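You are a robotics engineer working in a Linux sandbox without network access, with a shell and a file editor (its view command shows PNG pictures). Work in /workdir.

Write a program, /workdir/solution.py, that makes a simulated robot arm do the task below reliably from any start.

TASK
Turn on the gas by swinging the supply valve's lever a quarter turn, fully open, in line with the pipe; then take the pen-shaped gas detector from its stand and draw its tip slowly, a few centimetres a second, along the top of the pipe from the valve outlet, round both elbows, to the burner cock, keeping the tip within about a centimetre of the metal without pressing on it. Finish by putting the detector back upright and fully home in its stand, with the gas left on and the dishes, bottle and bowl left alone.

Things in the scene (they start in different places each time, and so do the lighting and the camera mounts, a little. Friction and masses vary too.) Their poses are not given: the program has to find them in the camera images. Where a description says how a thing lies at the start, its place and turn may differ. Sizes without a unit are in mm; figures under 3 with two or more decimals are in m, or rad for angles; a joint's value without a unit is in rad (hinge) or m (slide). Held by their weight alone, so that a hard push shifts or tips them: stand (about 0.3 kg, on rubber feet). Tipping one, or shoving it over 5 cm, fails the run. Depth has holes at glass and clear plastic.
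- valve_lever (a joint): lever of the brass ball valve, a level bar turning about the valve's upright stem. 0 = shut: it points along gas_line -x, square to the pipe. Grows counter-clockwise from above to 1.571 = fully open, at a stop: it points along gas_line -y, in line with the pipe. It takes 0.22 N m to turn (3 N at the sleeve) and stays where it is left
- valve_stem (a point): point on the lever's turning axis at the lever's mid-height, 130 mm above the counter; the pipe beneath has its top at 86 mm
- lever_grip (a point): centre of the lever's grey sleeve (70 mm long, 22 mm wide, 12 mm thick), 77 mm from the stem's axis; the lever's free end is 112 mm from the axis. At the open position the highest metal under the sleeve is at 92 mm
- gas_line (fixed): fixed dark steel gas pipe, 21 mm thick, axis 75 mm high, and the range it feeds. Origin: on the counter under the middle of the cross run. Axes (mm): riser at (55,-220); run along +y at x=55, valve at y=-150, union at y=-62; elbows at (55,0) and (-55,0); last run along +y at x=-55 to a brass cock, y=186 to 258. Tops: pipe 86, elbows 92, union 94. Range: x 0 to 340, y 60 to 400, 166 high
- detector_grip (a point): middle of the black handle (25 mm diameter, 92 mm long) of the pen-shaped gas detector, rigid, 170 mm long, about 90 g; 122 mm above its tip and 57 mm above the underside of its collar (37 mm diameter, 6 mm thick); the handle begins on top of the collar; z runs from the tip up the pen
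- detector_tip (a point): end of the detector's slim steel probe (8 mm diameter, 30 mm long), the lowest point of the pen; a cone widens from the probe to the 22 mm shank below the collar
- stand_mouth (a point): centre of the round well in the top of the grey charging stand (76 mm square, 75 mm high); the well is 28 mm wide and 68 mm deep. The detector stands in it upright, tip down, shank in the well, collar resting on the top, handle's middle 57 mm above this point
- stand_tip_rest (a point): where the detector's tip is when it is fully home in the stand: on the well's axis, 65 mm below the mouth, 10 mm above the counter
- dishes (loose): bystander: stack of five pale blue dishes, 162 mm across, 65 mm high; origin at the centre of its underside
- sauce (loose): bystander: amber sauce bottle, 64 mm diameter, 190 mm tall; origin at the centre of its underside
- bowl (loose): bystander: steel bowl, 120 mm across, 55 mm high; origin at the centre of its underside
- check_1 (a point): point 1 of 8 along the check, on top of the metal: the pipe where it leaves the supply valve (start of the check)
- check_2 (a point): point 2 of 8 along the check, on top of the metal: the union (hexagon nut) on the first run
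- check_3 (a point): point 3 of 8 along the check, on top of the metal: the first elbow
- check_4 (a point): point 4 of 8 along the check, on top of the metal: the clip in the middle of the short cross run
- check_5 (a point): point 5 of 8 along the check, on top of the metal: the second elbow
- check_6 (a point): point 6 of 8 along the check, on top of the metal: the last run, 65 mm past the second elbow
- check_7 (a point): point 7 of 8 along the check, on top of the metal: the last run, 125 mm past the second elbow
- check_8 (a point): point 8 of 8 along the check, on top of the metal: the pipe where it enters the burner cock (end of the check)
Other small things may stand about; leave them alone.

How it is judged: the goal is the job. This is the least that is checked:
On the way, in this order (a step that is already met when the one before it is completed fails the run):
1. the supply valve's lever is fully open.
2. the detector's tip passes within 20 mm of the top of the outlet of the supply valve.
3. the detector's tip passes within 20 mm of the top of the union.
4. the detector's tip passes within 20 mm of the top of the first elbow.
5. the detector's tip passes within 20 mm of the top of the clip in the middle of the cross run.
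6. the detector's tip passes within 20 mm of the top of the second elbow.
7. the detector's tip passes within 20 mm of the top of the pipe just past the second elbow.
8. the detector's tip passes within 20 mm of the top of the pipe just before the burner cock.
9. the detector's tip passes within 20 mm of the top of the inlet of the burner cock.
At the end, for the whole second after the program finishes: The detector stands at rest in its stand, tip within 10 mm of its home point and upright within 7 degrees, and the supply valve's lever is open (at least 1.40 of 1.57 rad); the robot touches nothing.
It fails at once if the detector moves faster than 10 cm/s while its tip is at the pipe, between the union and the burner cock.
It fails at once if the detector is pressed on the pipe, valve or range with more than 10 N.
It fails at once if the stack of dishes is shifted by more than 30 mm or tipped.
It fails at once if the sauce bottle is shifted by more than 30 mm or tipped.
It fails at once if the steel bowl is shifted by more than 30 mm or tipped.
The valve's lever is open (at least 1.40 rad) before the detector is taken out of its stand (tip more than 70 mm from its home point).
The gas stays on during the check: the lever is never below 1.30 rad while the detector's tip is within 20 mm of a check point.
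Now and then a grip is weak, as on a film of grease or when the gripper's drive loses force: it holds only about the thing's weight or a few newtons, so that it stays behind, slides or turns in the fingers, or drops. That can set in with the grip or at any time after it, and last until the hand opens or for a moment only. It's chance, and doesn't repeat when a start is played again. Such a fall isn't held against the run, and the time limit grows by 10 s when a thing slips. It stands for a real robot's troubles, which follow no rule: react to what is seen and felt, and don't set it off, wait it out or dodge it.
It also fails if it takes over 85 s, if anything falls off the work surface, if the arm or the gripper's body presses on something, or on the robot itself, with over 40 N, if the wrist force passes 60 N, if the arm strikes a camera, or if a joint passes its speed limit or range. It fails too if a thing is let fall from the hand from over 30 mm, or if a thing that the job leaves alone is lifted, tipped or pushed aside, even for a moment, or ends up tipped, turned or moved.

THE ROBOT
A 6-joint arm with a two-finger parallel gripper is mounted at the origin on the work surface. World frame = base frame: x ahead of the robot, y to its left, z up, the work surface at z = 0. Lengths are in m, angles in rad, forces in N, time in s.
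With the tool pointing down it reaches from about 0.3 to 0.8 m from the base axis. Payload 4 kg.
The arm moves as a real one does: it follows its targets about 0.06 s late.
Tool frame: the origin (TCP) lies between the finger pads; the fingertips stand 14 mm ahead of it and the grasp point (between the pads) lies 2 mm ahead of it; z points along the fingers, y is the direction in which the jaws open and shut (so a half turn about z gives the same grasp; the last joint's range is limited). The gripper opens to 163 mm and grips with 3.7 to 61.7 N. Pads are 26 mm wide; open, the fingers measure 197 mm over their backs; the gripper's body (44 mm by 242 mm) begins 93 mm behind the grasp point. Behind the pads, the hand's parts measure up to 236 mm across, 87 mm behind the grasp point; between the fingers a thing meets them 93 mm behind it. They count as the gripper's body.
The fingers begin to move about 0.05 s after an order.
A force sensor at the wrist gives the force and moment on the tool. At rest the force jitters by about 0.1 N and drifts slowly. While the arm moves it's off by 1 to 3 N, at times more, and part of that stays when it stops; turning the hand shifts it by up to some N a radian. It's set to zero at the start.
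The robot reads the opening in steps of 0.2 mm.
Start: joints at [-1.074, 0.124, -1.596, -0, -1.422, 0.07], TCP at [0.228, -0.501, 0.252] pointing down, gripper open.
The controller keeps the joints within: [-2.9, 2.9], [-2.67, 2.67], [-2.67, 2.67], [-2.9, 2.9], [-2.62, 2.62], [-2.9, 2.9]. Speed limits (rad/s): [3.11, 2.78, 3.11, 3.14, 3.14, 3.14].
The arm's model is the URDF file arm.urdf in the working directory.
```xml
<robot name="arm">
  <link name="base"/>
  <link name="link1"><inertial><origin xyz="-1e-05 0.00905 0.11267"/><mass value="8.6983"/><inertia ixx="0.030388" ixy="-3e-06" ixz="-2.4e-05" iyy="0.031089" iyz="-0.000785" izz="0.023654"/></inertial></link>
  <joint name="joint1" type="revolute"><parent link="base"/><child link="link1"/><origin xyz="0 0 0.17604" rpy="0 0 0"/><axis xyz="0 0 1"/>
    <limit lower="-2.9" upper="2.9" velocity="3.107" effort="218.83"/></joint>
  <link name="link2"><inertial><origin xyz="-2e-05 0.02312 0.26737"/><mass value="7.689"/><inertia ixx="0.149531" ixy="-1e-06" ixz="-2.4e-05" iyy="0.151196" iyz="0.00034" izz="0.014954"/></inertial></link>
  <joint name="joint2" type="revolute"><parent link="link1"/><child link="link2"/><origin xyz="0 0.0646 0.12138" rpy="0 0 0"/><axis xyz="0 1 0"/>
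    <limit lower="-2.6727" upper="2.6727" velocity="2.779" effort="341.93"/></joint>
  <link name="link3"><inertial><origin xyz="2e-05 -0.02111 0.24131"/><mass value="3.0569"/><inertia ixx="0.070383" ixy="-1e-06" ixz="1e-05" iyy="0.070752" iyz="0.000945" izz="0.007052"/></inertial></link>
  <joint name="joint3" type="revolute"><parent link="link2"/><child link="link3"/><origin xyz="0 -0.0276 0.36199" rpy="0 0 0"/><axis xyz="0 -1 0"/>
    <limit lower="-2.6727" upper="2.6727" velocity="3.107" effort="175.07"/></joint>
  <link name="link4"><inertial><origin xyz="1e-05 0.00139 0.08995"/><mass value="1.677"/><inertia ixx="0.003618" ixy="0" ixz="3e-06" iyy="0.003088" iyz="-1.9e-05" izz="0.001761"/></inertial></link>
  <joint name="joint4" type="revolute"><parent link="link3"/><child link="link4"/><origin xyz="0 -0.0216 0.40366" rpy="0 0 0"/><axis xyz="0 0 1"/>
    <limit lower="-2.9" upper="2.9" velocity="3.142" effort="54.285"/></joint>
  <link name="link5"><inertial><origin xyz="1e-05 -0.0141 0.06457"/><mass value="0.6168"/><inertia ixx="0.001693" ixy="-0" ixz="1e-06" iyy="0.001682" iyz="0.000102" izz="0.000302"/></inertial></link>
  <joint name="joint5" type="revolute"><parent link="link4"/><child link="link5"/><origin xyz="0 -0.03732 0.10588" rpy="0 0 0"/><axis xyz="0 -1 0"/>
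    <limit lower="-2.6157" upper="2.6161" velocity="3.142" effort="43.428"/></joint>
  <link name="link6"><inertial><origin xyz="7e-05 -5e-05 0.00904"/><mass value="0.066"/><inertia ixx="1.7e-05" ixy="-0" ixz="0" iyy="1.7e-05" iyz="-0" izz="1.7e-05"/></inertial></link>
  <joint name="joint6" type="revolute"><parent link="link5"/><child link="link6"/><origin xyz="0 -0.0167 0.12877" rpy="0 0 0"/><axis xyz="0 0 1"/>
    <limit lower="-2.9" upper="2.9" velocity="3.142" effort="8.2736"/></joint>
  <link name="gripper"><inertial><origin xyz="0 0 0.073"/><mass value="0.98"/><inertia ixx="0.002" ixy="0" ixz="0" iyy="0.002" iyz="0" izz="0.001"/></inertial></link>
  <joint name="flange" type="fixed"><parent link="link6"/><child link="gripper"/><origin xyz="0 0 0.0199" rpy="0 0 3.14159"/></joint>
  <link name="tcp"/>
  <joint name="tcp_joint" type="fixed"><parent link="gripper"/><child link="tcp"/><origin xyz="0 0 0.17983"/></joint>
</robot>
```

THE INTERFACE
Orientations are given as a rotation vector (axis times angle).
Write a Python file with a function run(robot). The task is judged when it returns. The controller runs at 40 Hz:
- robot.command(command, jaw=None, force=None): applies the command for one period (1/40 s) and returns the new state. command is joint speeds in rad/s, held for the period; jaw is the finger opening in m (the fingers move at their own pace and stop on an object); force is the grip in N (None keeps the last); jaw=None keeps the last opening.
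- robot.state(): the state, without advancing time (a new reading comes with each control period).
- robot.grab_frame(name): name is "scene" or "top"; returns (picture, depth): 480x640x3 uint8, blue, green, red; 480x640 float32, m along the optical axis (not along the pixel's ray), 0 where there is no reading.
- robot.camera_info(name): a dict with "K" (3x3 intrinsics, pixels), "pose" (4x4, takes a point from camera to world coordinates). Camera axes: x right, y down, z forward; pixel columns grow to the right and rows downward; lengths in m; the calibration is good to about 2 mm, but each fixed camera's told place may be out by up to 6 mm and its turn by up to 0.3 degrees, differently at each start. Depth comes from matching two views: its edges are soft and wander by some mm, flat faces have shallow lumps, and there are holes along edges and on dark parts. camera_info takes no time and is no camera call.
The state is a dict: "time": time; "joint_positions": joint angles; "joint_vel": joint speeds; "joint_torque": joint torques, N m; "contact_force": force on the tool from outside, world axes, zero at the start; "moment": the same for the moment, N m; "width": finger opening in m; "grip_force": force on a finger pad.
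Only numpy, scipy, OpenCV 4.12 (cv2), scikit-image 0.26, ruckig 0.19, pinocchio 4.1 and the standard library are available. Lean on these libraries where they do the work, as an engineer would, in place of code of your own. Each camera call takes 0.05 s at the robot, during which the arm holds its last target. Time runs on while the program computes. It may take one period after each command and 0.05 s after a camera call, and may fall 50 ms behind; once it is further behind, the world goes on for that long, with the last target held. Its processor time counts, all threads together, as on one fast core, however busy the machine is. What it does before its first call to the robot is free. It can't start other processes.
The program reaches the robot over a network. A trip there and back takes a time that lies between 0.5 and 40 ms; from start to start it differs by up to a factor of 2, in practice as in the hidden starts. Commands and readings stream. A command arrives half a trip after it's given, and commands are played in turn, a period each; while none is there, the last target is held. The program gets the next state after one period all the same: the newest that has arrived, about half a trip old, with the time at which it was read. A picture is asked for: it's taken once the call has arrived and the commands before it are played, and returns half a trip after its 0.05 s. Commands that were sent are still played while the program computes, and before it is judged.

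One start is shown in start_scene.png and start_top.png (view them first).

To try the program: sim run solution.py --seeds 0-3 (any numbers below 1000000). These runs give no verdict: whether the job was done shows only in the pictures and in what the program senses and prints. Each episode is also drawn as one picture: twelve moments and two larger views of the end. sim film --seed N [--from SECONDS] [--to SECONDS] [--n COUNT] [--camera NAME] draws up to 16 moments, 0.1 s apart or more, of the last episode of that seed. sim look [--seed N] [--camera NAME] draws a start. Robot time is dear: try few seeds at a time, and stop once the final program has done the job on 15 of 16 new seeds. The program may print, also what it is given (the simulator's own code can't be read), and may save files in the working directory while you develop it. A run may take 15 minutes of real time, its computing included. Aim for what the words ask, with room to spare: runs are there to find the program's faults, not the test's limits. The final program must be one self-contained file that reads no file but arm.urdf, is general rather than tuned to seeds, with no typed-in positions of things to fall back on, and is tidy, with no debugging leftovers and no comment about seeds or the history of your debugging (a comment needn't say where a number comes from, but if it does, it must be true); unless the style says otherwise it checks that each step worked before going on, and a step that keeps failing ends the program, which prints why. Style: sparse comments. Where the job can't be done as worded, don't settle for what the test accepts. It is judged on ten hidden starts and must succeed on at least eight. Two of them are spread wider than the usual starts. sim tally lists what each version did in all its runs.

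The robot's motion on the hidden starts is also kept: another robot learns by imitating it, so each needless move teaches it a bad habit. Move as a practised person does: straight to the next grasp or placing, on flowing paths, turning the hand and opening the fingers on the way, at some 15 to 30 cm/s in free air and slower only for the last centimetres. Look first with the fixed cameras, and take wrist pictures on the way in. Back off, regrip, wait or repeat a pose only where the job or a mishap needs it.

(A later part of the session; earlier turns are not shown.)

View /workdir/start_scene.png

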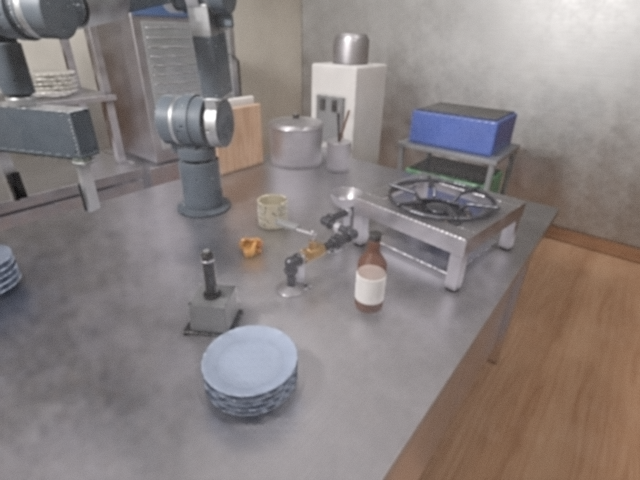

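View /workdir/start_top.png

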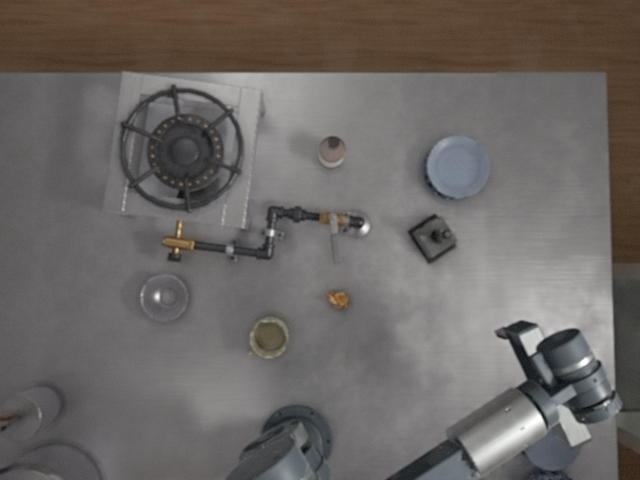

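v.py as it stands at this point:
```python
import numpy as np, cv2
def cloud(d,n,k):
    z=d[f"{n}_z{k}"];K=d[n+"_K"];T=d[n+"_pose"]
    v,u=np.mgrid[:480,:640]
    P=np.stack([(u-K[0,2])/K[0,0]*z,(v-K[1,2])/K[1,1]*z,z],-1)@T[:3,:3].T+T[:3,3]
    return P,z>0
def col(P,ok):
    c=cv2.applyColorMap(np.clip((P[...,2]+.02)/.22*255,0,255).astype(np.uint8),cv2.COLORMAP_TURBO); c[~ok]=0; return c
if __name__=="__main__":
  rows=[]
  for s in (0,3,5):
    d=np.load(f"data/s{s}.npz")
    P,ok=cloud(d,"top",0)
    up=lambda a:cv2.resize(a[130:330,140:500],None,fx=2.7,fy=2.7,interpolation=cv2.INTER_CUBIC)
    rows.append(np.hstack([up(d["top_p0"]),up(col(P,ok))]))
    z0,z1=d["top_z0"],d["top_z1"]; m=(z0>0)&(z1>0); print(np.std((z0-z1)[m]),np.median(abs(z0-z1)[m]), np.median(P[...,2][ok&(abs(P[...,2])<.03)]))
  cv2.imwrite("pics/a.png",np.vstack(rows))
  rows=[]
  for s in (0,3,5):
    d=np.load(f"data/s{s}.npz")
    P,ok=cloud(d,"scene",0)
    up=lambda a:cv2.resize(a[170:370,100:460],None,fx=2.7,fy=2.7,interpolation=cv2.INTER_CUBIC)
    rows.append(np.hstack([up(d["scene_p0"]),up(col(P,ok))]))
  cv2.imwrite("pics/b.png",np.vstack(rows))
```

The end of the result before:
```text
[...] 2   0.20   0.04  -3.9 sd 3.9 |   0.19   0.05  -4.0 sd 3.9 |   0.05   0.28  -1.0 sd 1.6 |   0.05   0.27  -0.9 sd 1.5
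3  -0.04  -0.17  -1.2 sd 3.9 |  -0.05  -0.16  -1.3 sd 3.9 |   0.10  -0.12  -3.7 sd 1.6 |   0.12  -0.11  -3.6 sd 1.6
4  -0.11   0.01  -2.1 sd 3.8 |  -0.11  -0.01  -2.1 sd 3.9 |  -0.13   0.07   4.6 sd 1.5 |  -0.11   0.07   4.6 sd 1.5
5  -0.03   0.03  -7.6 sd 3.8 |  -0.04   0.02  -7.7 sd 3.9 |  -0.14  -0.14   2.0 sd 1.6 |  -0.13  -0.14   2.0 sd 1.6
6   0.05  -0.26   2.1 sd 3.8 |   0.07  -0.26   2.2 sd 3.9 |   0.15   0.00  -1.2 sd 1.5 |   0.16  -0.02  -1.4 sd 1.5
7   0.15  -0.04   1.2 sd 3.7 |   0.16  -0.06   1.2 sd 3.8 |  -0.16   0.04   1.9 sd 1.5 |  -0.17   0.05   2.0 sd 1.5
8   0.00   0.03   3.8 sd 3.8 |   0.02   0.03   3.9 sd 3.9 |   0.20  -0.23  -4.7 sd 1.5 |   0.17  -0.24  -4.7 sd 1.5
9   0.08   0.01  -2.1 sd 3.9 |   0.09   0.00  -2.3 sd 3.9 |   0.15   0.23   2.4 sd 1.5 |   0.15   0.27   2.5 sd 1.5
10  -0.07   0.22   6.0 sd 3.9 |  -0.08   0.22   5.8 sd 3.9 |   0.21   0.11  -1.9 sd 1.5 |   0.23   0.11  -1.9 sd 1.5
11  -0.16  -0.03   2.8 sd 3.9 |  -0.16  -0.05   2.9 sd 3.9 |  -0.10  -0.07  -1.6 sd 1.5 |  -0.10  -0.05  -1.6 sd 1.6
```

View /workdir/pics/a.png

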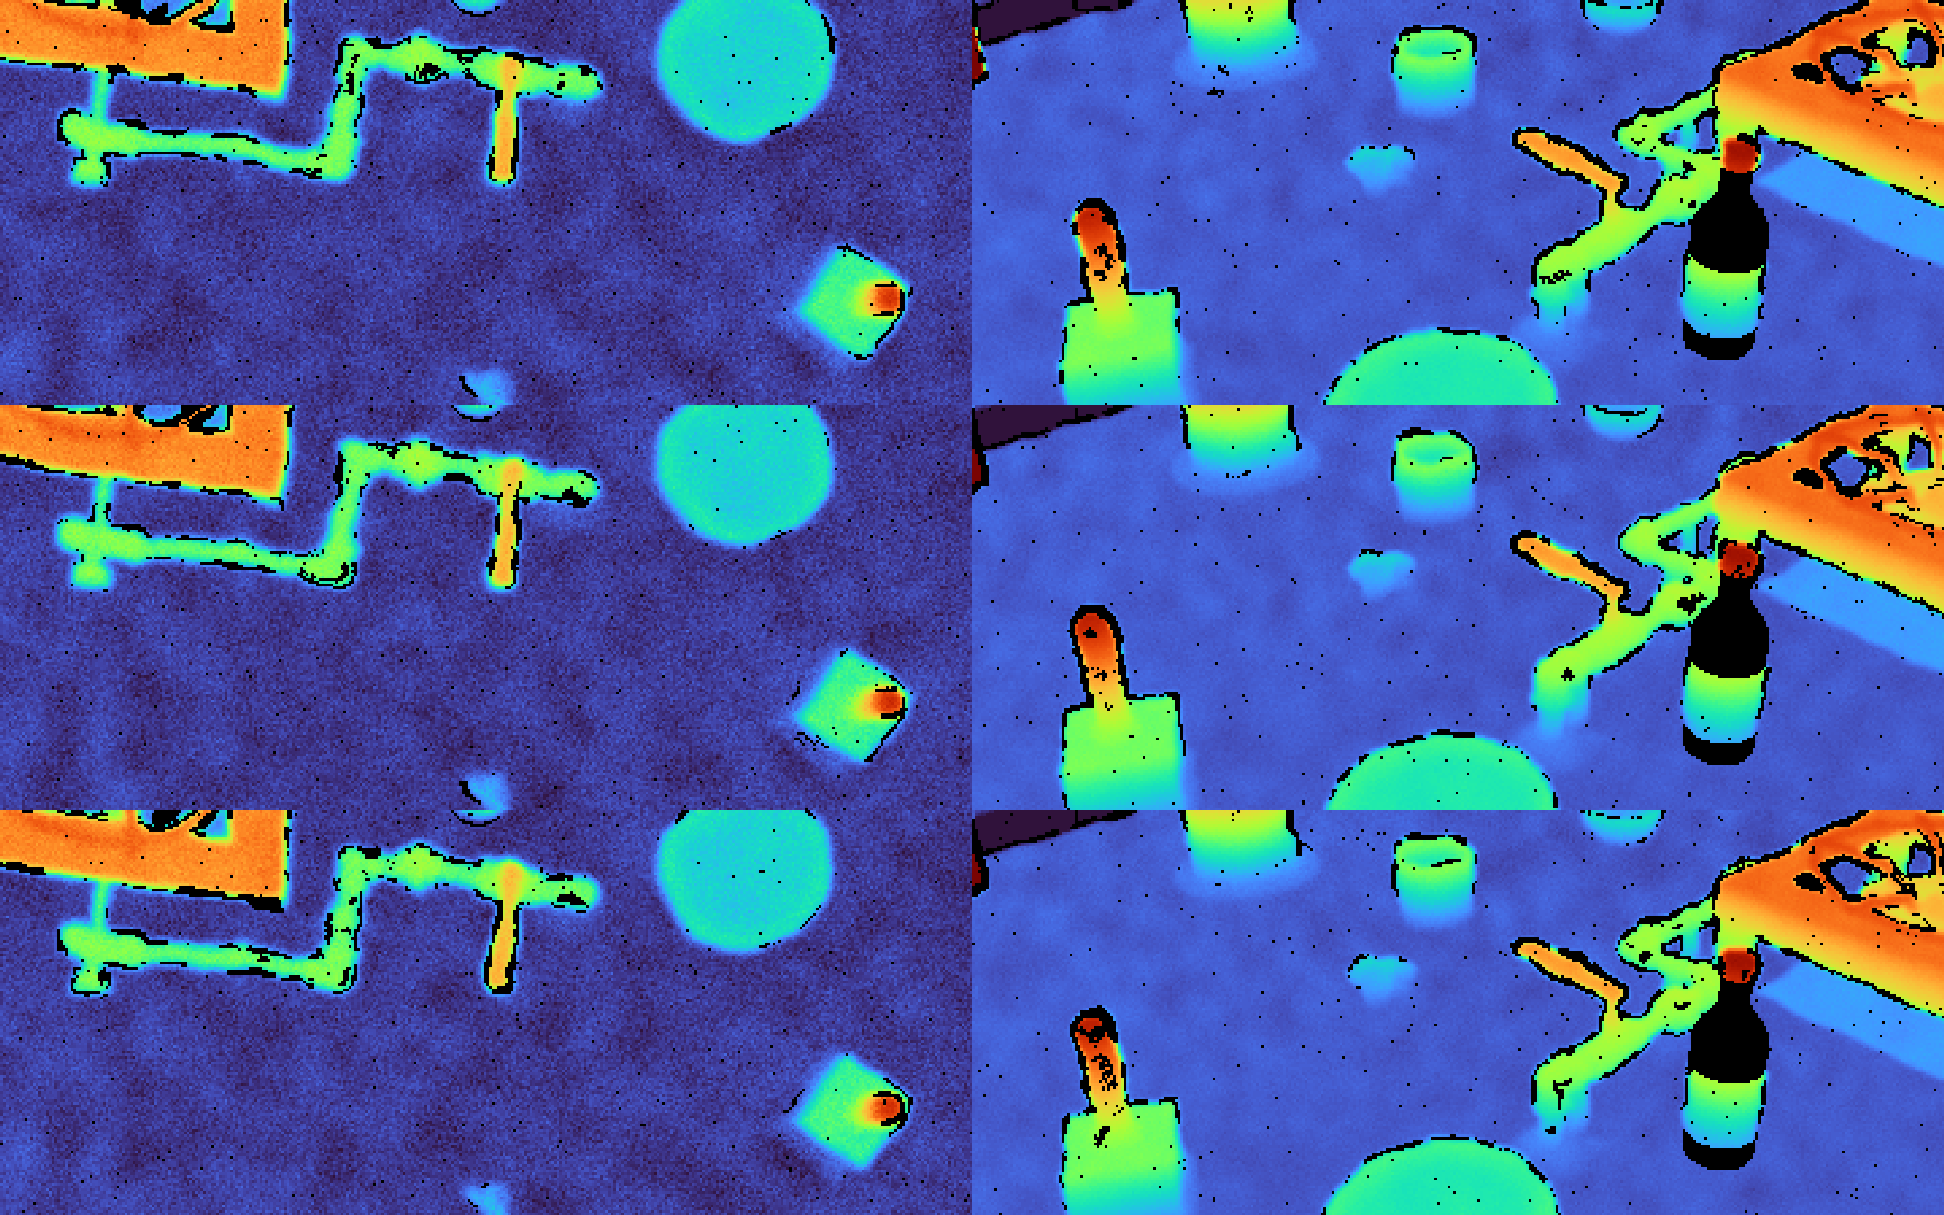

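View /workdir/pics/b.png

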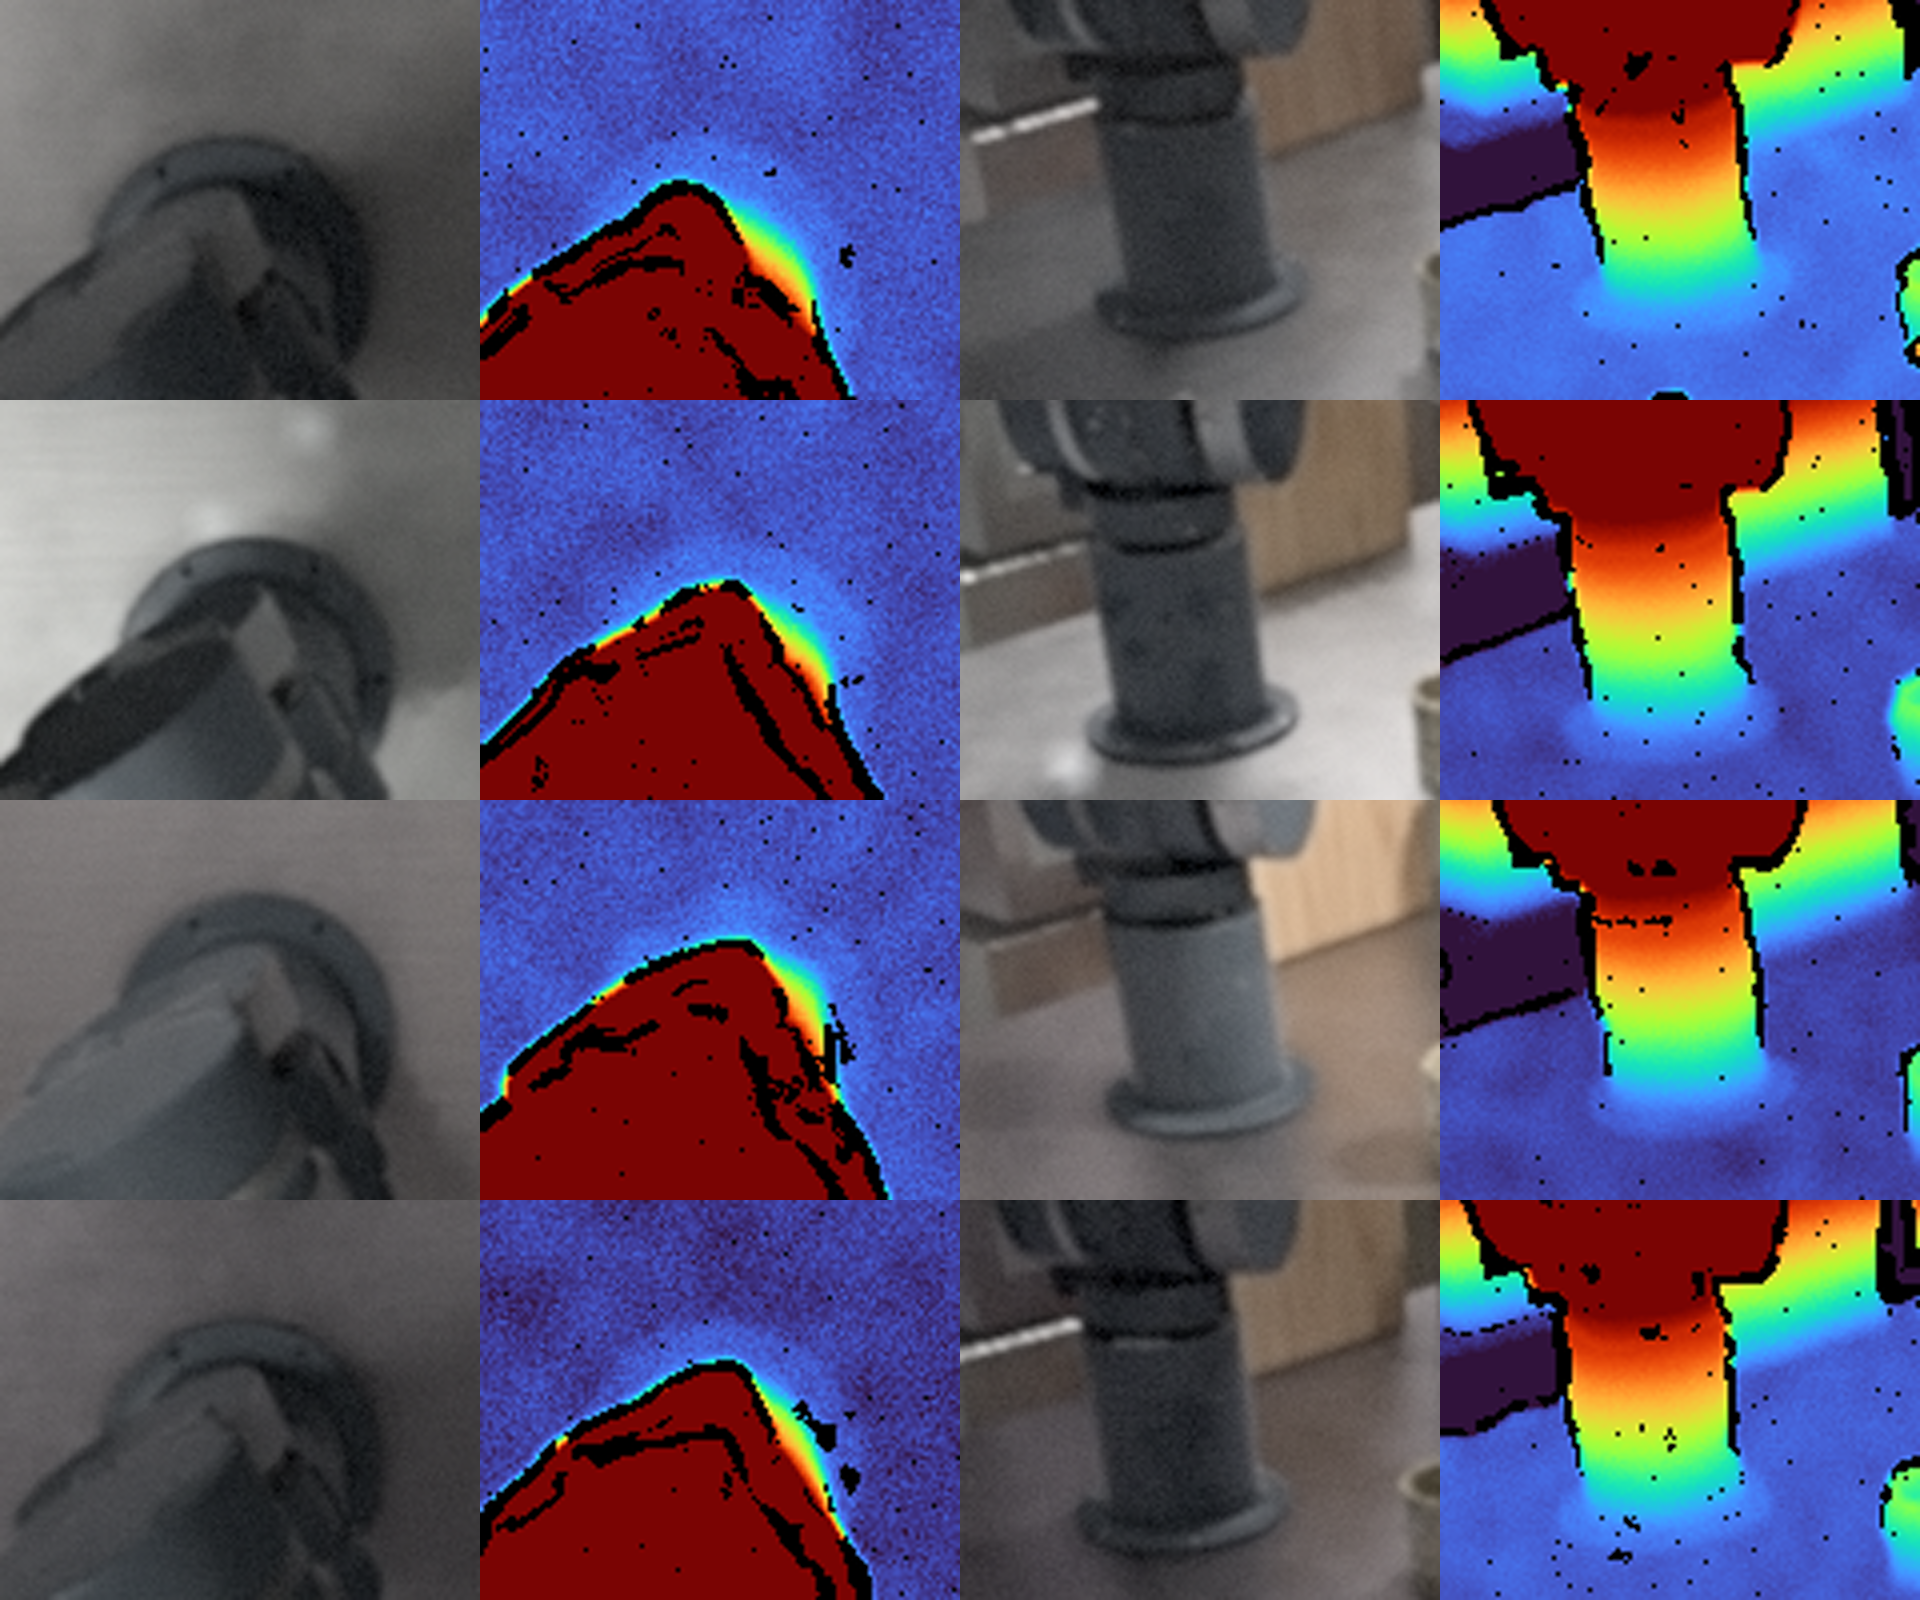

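```bash
cd /workdir; cat > p1.py <<'E'
import numpy as np, cv2, time
from scipy.optimize import least_squares, minimize
from scipy.spatial.transform import Rotation as Rot
from scipy.ndimage import map_coordinates
class Cam:
    def __init__(s,d,n,ks=(0,1,2)):
        s.K=d[n+"_K"]; s.T=d[n+"_pose"].copy()
        Z=np.array([d[f"{n}_z{k}"] for k in ks]); s.Z=Z
        s.z=np.sort(Z,0)[1]; s.z=np.where(s.z>0,s.z,Z.max(0))
        s.img=np.mean([d[f"{n}_p{k}"] for k in ks],0).astype(np.float32)
        v,u=np.mgrid[:480,:640]; s.rays=np.stack([(u-s.K[0,2])/s.K[0,0],(v-s.K[1,2])/s.K[1,1],np.ones(u.shape)],-1)
        Q=s.cloud()[::3]; Q=Q[(Q[:,0]>0)&(Q[:,0]<.8)&(abs(Q[:,1])<.65)&(abs(Q[:,2])<.025)]
        A=np.c_[Q[:,:2],np.ones(len(Q))]; m=np.ones(len(Q),bool)
        for i in range(4):
            c=np.linalg.lstsq(A[m],Q[m,2],rcond=None)[0]; r=Q[:,2]-A@c; m=abs(r)<2.5*r[m].std()
        R=Rot.from_rotvec([-c[1],c[0],0]).as_matrix()
        s.T[:3,:3]=R@s.T[:3,:3]; s.T[2,3]-=c@[*s.T[:2,3],1]
    def cloud(s,z=None):
        z=s.z if z is None else z
        return (s.rays[z>0]*z[z>0,None])@s.T[:3,:3].T+s.T[:3,3]
    def proj(s,P):
        c=(P-s.T[:3,3])@s.T[:3,:3]; return c[...,:2]/c[...,2:]*s.K[0,0]+s.K[:2,2]
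    def samp(s,img,P):
        uv=s.proj(P).astype(np.float32); return cv2.remap(img,uv[...,0],uv[...,1],cv2.INTER_CUBIC)
def r2(a): return np.array([[np.cos(a),-np.sin(a)],[np.sin(a),np.cos(a)]])
PIPE=np.array([(55,-220),(55,0),(-55,0),(-55,258)])/1e3
def along(poly,step):
    o=[];n=[]
    for a,b in zip(poly,poly[1:]):
        L=np.linalg.norm(b-a); t=np.arange(0,L,step)/L; o.append(a+t[:,None]*(b-a)); n.append(np.tile([(b-a)[1]/L,-(b-a)[0]/L],(len(t),1)))
    return np.vstack(o),np.vstack(n)
def segd(p,poly):
    a=poly[:-1];d=np.diff(poly,axis=0); t=np.clip(((p[:,None]-a)*d).sum(-1)/(d*d).sum(-1),0,1)
    return np.linalg.norm(p[:,None]-a-t[...,None]*d,axis=-1).min(1)
def gas(cam):
    Q=cam.cloud(); B=Q[(Q[:,2]>.06)&(Q[:,2]<.105)]
    g=.005; M=np.zeros((240,320),np.float32); ij=np.round((B[:,:2]-(0,-.8))/g).astype(int); ij=ij[((ij>=0)&(ij<M.shape)).all(1)]; M[ij[:,0],ij[:,1]]=1
    c,n=along(PIPE,.005); best=(-1e9,)
    for a in np.radians(np.arange(-60,61,3)):
        k=np.zeros((121,121),np.float32)
        for off,w in ((0,1),(.028,-.5),(-.028,-.5)):
            ij=np.round((c+off*n)@r2(a).T/g).astype(int)+60; np.add.at(k,(ij[:,0],ij[:,1]),w/len(c))
        S=cv2.filter2D(M,-1,k,borderType=cv2.BORDER_CONSTANT); i=np.unravel_index(S.argmax(),S.shape)
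        if S[i]>best[0]: best=(S[i],i[0]*g,i[1]*g-.8,a)
    p=np.array(best[1:])
    for it in range(2):
        L=(B[:,:2]-p[:2])@r2(p[2]); m=(segd(L,PIPE)<.022)&(L[:,1]>-.2)&(L[:,1]<.2)&(np.hypot(*(L-(.055,-.15)).T)>.022)
        p=least_squares(lambda p:segd((B[m,:2]-p[:2])@r2(p[2]),PIPE),p).x
    return p,best[0]
if __name__=="__main__":
  acc=[];hz=[];fl=[]
  for s in range(12):
    d=np.load(f"data/s{s}.npz"); top=Cam(d,"top"); sc=Cam(d,"scene")
    p,score=gas(top)
    X,Y=np.meshgrid(np.arange(.1,-.12,-.0004),np.arange(.29,-.28,-.0004),indexing="ij")
    W=np.dstack([np.dstack([X,Y])@r2(p[2]).T+p[:2],np.full(X.shape,.078)])
    acc.append(top.samp(top.img,W))
    L=top.cloud(); L[:,:2]=(L[:,:2]-p[:2])@r2(p[2]); hz.append(L[segd(L[:,:2],PIPE)<.004])
    Q=sc.cloud(); C=Q[(np.hypot(Q[:,0],Q[:,1])<.085)&(Q[:,2]>.04)&(Q[:,2]<.15)]
    f=least_squares(lambda c:np.hypot(*(C[:,:2]-c[:2]).T)-c[2],[0,0,.06],loss="soft_l1",f_scale=.002).x
    print(s,np.round(p[:2],4),round(np.degrees(p[2]),2),round(score,2),"base",np.round(f*1e3,1))
    X,Y=np.meshgrid(np.arange(.12,-.12,-.0008),np.arange(.12,-.12,-.0008),indexing="ij")
    fl.append(top.samp(top.img,np.dstack([X,Y,0*X+.01])))
  A=np.mean(acc,0)
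  for y in range(-260,281,20):
    u=int((290-y)/.4); cv2.line(A,(u,0),(u,12),(0,0,255)); cv2.putText(A,str(y),(u-15,25),0,.4,(0,0,255))
  cv2.imwrite("pics/a.png",A*1.5); cv2.imwrite("pics/b.png",1.5*np.vstack([np.hstack(fl[i:i+4]) for i in (0,4,8)]))
  H=np.vstack(hz)
  print([(y,round(np.median(H[(H[:,0]>.05)&(abs(H[:,1]-y/1e3)<.003),2])*1e3)) for y in range(-220,1,6)])
  print([(y,round(np.median(H[(abs(H[:,1])<.004)&(abs(H[:,0]-y/1e3)<.003),2])*1e3)) for y in range(54,-55,-6)])
  print([(y,round(np.median(H[(H[:,0]<-.05)&(abs(H[:,1]-y/1e3)<.003),2])*1e3)) for y in range(0,250,6)])
E
python p1.py
```

View /workdir/pics/a.png

View /workdir/pics/b.png

```text
0 [0.5195 0.0305] -13.99 0.91 base [ 4.2 -2.5 61.7]
1 [0.5756 0.1517] 5.55 0.86 base [ 4.3 -4.5 62.8]
2 [0.6235 0.047 ] -12.07 0.88 base [-0.8  2.4 65.4]
3 [0.5689 0.1059] -1.98 0.88 base [-0.7  1.1 65.9]
4 [ 0.5653 -0.0327] -12.85 0.89 base [ 0.1 -2.9 65.6]
5 [0.6394 0.023 ] -8.52 0.88 base [ 6.9 -5.7 64.6]
6 [0.5367 0.0299] -6.36 0.88 base [-1.1 -2.1 62.4]
7 [0.48   0.0462] -9.0 0.9 base [ 6.4  1.  64.6]
8 [0.594  0.1715] 2.1 0.92 base [ 9.8  0.9 65.3]
9 [0.5682 0.0835] 2.11 0.89 base [-1.3 -0.8 65.1]
10 [ 0.514  -0.0309] -11.27 0.89 base [-1.   7.8 65.6]
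11 [0.6216 0.0159] -13.67 0.89 base [-1.1 -3.9 65.4]
[(-220, 87), (-214, 88), (-208, 88), (-202, 89), (-196, 90), (-190, 88), (-184, 88), (-178, 89), (-172, 91), (-166, 93), (-160, 109), (-154, 127), (-148, 132), (-142, 122), (-136, 99), (-130, 92), (-124, 90), (-118, 87), (-112, 84), (-106, 81), (-100, 80), (-94, 81), (-88, 82), (-82, 85), (-76, 89), (-70, 91), (-64, 92), (-58, 93), (-52, 91), (-46, 88), (-40, 85), (-34, 83), (-28, 84), (-22, 88), (-16, 88), (-10, 88), (-4, 88)]
[(54, 88), (48, 87), (42, 88), (36, 88), (30, 85), (24, 83), (18, 83), (12, 84), (6, 85), (0, 85), (-6, 85), (-12, 84), (-18, 83), (-24, 84), (-30, 88), (-36, 90), (-42, 89), (-48, 89), (-54, 88)]
[(0, 89), (6, 89), (12, 89), (18, 89), (24, 89), (30, 85), (36, 84), (42, 82), (48, 83), (54, 82), (60, 83), (66, 83), (72, 83), (78, 83), (84, 85), (90, 85), (96, 85), (102, 84), (108, 83), (114, 82), (120, 82), (126, 82), (132, 81), (138, 82), (144, 83), (150, 83), (156, 83), (162, 83), (168, 84), (174, 83), (180, 83), (186, 85), (192, 89), (198, 90), (204, 90), (210, 90), (216, 90), (222, 90), (228, 89), (234, 90), (240, 89), (246, 89)]
[ WARN:0@7.922] global loadsave.cpp:1063 imwrite_ Unsupported depth image for selected encoder is fallbacked to CV_8U.
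```

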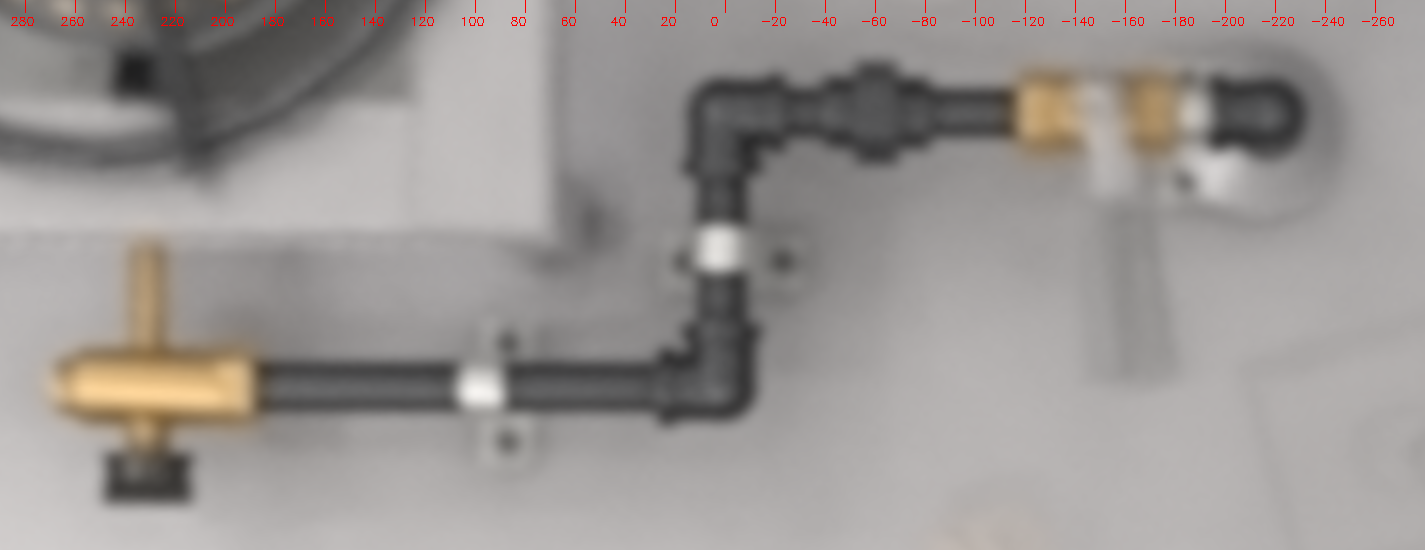

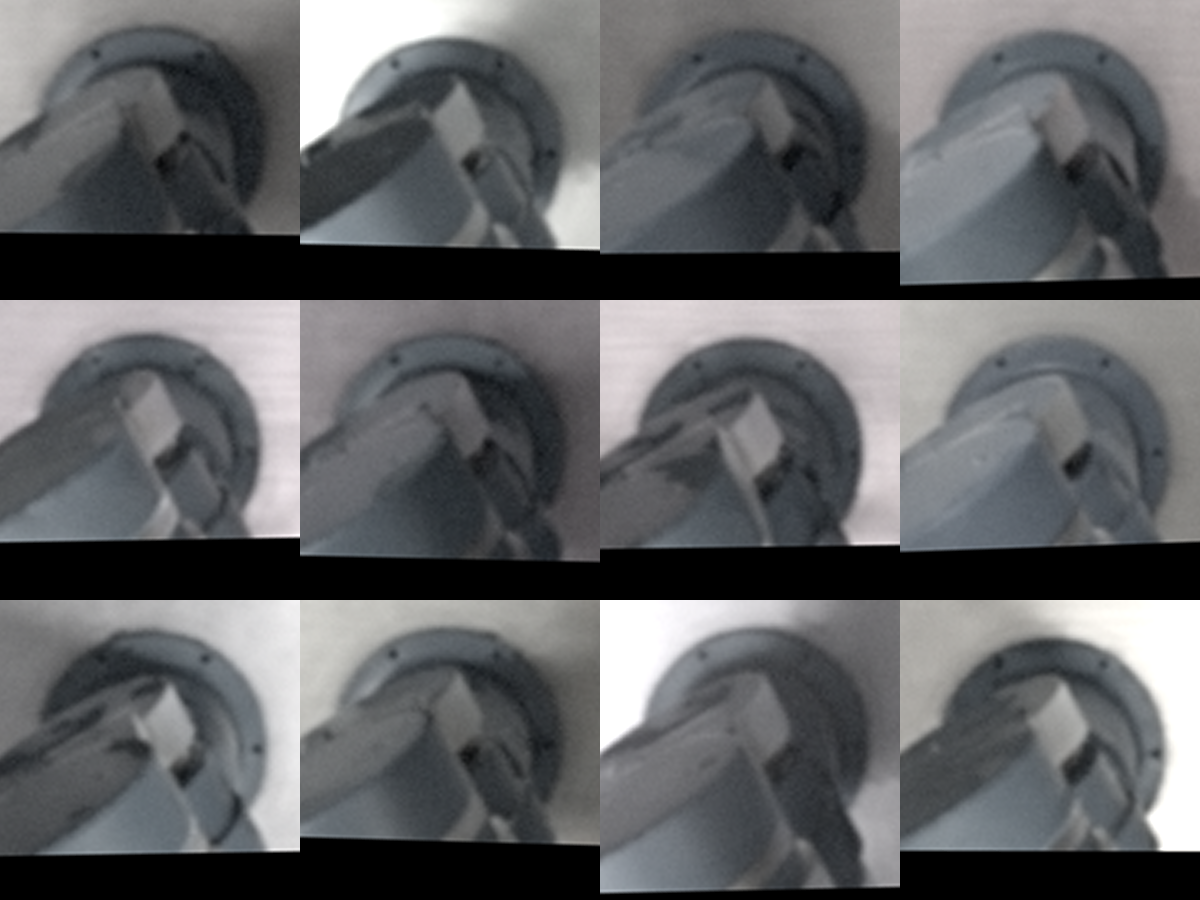

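```bash
cd /workdir; cat > p2.py <<'E'
from p1 import *
def edges(cam,P,N,reach):
    t=np.arange(-reach,reach+1e-9,.0005)
    g=cam.samp(cam.gray,P[:,None]+t[:,None]*N[:,None])
    d=cv2.GaussianBlur(np.gradient(g,axis=1),(0,0),sigmaX=1.5,sigmaY=.8)
    i=d.argmax(1); return t[i],d.max(1)
def prep(c): c.gray=np.sqrt(c.img.mean(-1))
def flange(top):
    a=np.radians(np.arange(-105,56,2.)); N=np.c_[np.cos(a),np.sin(a),0*a]
    t,w=edges(top,N*.089+(0,0,.008),N,.012)
    return least_squares(lambda c:N[:,:2]@c[:2]+c[2]-t,[0,0,0],loss="cauchy",f_scale=.0007).x, least_squares(lambda c:N[:,:2]@c-t,[0,0],loss="cauchy",f_scale=.0007).x
RUNS=[((55,-112),(55,-86)),((40,0),(-40,0)),((-55,32),(-55,84)),((-55,108),(-55,180))]
def gasc(top,p):
    c,n=map(np.vstack,zip(*[along(np.array(r)/1e3,.002) for r in RUNS+[((55,-82),(55,0)),((55,-228),(55,-200))]]))
    for it in range(2):
        R=r2(p[2]); P=np.c_[c@R.T+p[:2],np.full(len(c),.075)]; N=np.c_[n@R.T,np.zeros(len(c))]
        t1,w1=edges(top,P+.013*N,N,.008); t2,w2=edges(top,P-.013*N,-N,.008)
        off=(t1-t2)/2
        J=np.c_[N[:,:2],c[:,0]*n[:,1]-c[:,1]*n[:,0]]
        f=least_squares(lambda x:J@x-off,np.zeros(3),loss="cauchy",f_scale=.0007); p=p+f.x
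    return p,np.median(abs(f.fun))
def stand(top):
    Q=top.cloud(); g=.004
    def grid(B):
        M=np.zeros((300,400),np.float32); ij=np.round((B[:,:2]-(0,-.8))/g).astype(int); ij=ij[((ij>=0)&(ij<M.shape)).all(1)]; M[ij[:,0],ij[:,1]]=1; return M
    r=np.hypot(*np.mgrid[-20:21,-20:21])*g
    f=lambda M,k:cv2.filter2D(M,-1,(k/k.sum()).astype(np.float32))
    mid=grid(Q[abs(Q[:,2]-.075)<.012]); hi=grid(Q[abs(Q[:,2]-.168)<.022]); an=grid(Q[Q[:,2]>.04])
    S=f(mid,(r>.018)&(r<.036))+f(hi,r<.011)-2*f(an,(r>.06)&(r<.075))
    i=np.unravel_index(S.argmax(),S.shape); c=np.array([i[0]*g,i[1]*g-.8])
    B=Q[(np.hypot(*(Q[:,:2]-c).T)<.025)&(Q[:,2]>.15)&(Q[:,2]<.2)]
    return B[:,:2].mean(0),S.max(),np.percentile(B[:,2],80)
def penscene(sc,c):
    z=np.arange(.105,.16,.002); v=c-sc.T[:2,3]; v/=np.linalg.norm(v); n=np.array([-v[1],v[0],0])
    P=np.c_[np.tile(c,(len(z),1)),z]; N=np.tile(n,(len(z),1))
    t1,_=edges(sc,P+.0125*N,N,.012); t2,_=edges(sc,P-.0125*N,-N,.012)
    c=c+n[:2]*np.median(t1-t2)/2
    Q=np.vstack([sc.cloud(z) for z in sc.Z]); D=Q[:,:2]-c; m=(abs(D@n[:2])<.005)&(abs(D@v)<.03)&(Q[:,2]>.1)&(Q[:,2]<.16)
    return c+v*(np.median(D[m]@v)+.012),25+1e3*np.median(t1+t2),v
if __name__=="__main__":
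  tiles=[]
  for s in range(12):
    d=np.load(f"data/s{s}.npz"); top=Cam(d,"top"); sc=Cam(d,"scene"); prep(top); prep(sc)
    f3,f=flange(top); top.T[:2,3]-=f
    Q=sc.cloud(); C=Q[(np.hypot(Q[:,0],Q[:,1])<.085)&(Q[:,2]>.04)&(Q[:,2]<.15)]
    b=least_squares(lambda c:np.hypot(*(C[:,:2]-c[:2]).T)-.064,[0,0],loss="soft_l1",f_scale=.002).x
    p,score=gas(top); pc,res=gasc(top,p)
    c,S,h=stand(top); cs,w,v=penscene(sc,c); cs2=cs-b
    B=np.array([v,[-v[1],v[0]]])
    print(s,"fl",np.round(f3*1e3,1),np.round(f*1e3,1),"b",np.round(b*1e3,1),"dgas",np.round((pc-p)*1e3,1),round(res*1e3,2),"stand",np.round(c,3),round(S,2),round(h,3),"dscene",np.round(B@(cs-c)*1e3,1),np.round(B@(cs2-c)*1e3,1),round(w,1))
    X,Y=np.meshgrid(np.arange(.075,-.075,-.0005),np.arange(.075,-.075,-.0005),indexing="ij")
    for z in (.075,.178):
        t=top.samp(top.img,np.dstack([X+c[0],Y+c[1],0*X+z]))*2; cv2.circle(t,(150,150),37 if z<.1 else 25,(0,0,255)); tiles.append(t)
  cv2.imwrite("pics/b.png",np.vstack([np.hstack(tiles[i:i+6]) for i in (0,6,12,18)]).clip(0,255).astype(np.uint8))
E
python p2.py
```

View /workdir/pics/b.png

```text
0 fl [8.3 0.4 2.6] [11.4 -0.9] b [ 2.  -0.9] dgas [-0.5  2.1 -2.1] 0.24 stand [ 0.42  -0.317] 1.83 0.179 dscene [-8.5 -1.5] [-6.4 -1.1] 21.0
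1 fl [-2.2  1.8  3.2] [1.3 1.6] b [ 3.2 -3.7] dgas [0.5 2.1 4.6] 0.26 stand [ 0.581 -0.347] 1.81 0.178 dscene [-5.   2.5] [-0.2  1.7] 19.0
2 fl [ 4.3 -3.3  1.3] [ 5.9 -3.5] b [0.6 1.4] dgas [ 2.1  2.4 -2.8] 0.44 stand [ 0.424 -0.308] 1.76 0.177 dscene [-2.5  2.2] [-2.8  3.8] 18.5
3 fl [ 2.  -0.8  4. ] [ 5.3 -3.8] b [ 1.  -0.3] dgas [ 1.6  4.1 -1.5] 0.25 stand [ 0.52 -0.41] 1.73 0.176 dscene [-0.4  1.5] [0.6 1.8] 19.5
4 fl [1.6 3.6 2.2] [3.9 2. ] b [ 1.7 -3.9] dgas [-0.6  1.4 -4.8] 0.3 stand [ 0.394 -0.35 ] 1.81 0.177 dscene [-4.3 -0.9] [-1.  -3.5] 20.8
5 fl [1.  1.8 5.2] [ 6.3 -0.7] b [ 7.4 -6.2] dgas [0.9 1.9 1.6] 0.27 stand [ 0.444 -0.458] 1.77 0.177 dscene [-11.2  -1.5] [-1.8 -3.9] 19.5
6 fl [-0.8  1.1  1.4] [0.8 0.3] b [-2.6 -1. ] dgas [-0.3  0.2  0.2] 0.26 stand [ 0.442 -0.38 ] 1.81 0.176 dscene [-2.9  1.7] [-4.6 -0.5] 20.5
7 fl [-0.9 -3.4  3.1] [ 2.9 -4.2] b [7.  0.6] dgas [ 0.7  0.2 -8.3] 0.32 stand [ 0.508 -0.417] 1.76 0.179 dscene [-8.1 -2.2] [-2.5  1.9] 20.0
8 fl [ 4.3 -1.6  2. ] [ 6.7 -2.5] b [11.1  0. ] dgas [0.8 1.7 0.7] 0.3 stand [ 0.393 -0.474] 1.43 0.176 dscene [-12.9  -5.5] [-2.6 -1.6] 21.0
9 fl [5.3 3.  4.2] [9.4 0.1] b [-0.3 -1.5] dgas [ 0.4  1.6 -1. ] 0.26 stand [ 0.413 -0.378] 1.83 0.176 dscene [-3.9  3.7] [-3.4  2.3] 20.0
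10 fl [ 7.8 -4.5  1.3] [ 9.2 -4.8] b [0.5 6.7] dgas [-0.5  0.8 -2.5] 0.25 stand [ 0.377 -0.275] 1.84 0.174 dscene [-0.6 -6.3] [-3.9 -0.4] 21.0
11 fl [-1.4 -1.2  1.8] [ 0.7 -2. ] b [ 0.2 -4.9] dgas [ 0.7  2.3 -0.6] 0.25 stand [ 0.505 -0.464] 1.77 0.176 dscene [-6.   6.3] [-3.7  1.9] 21.3
```

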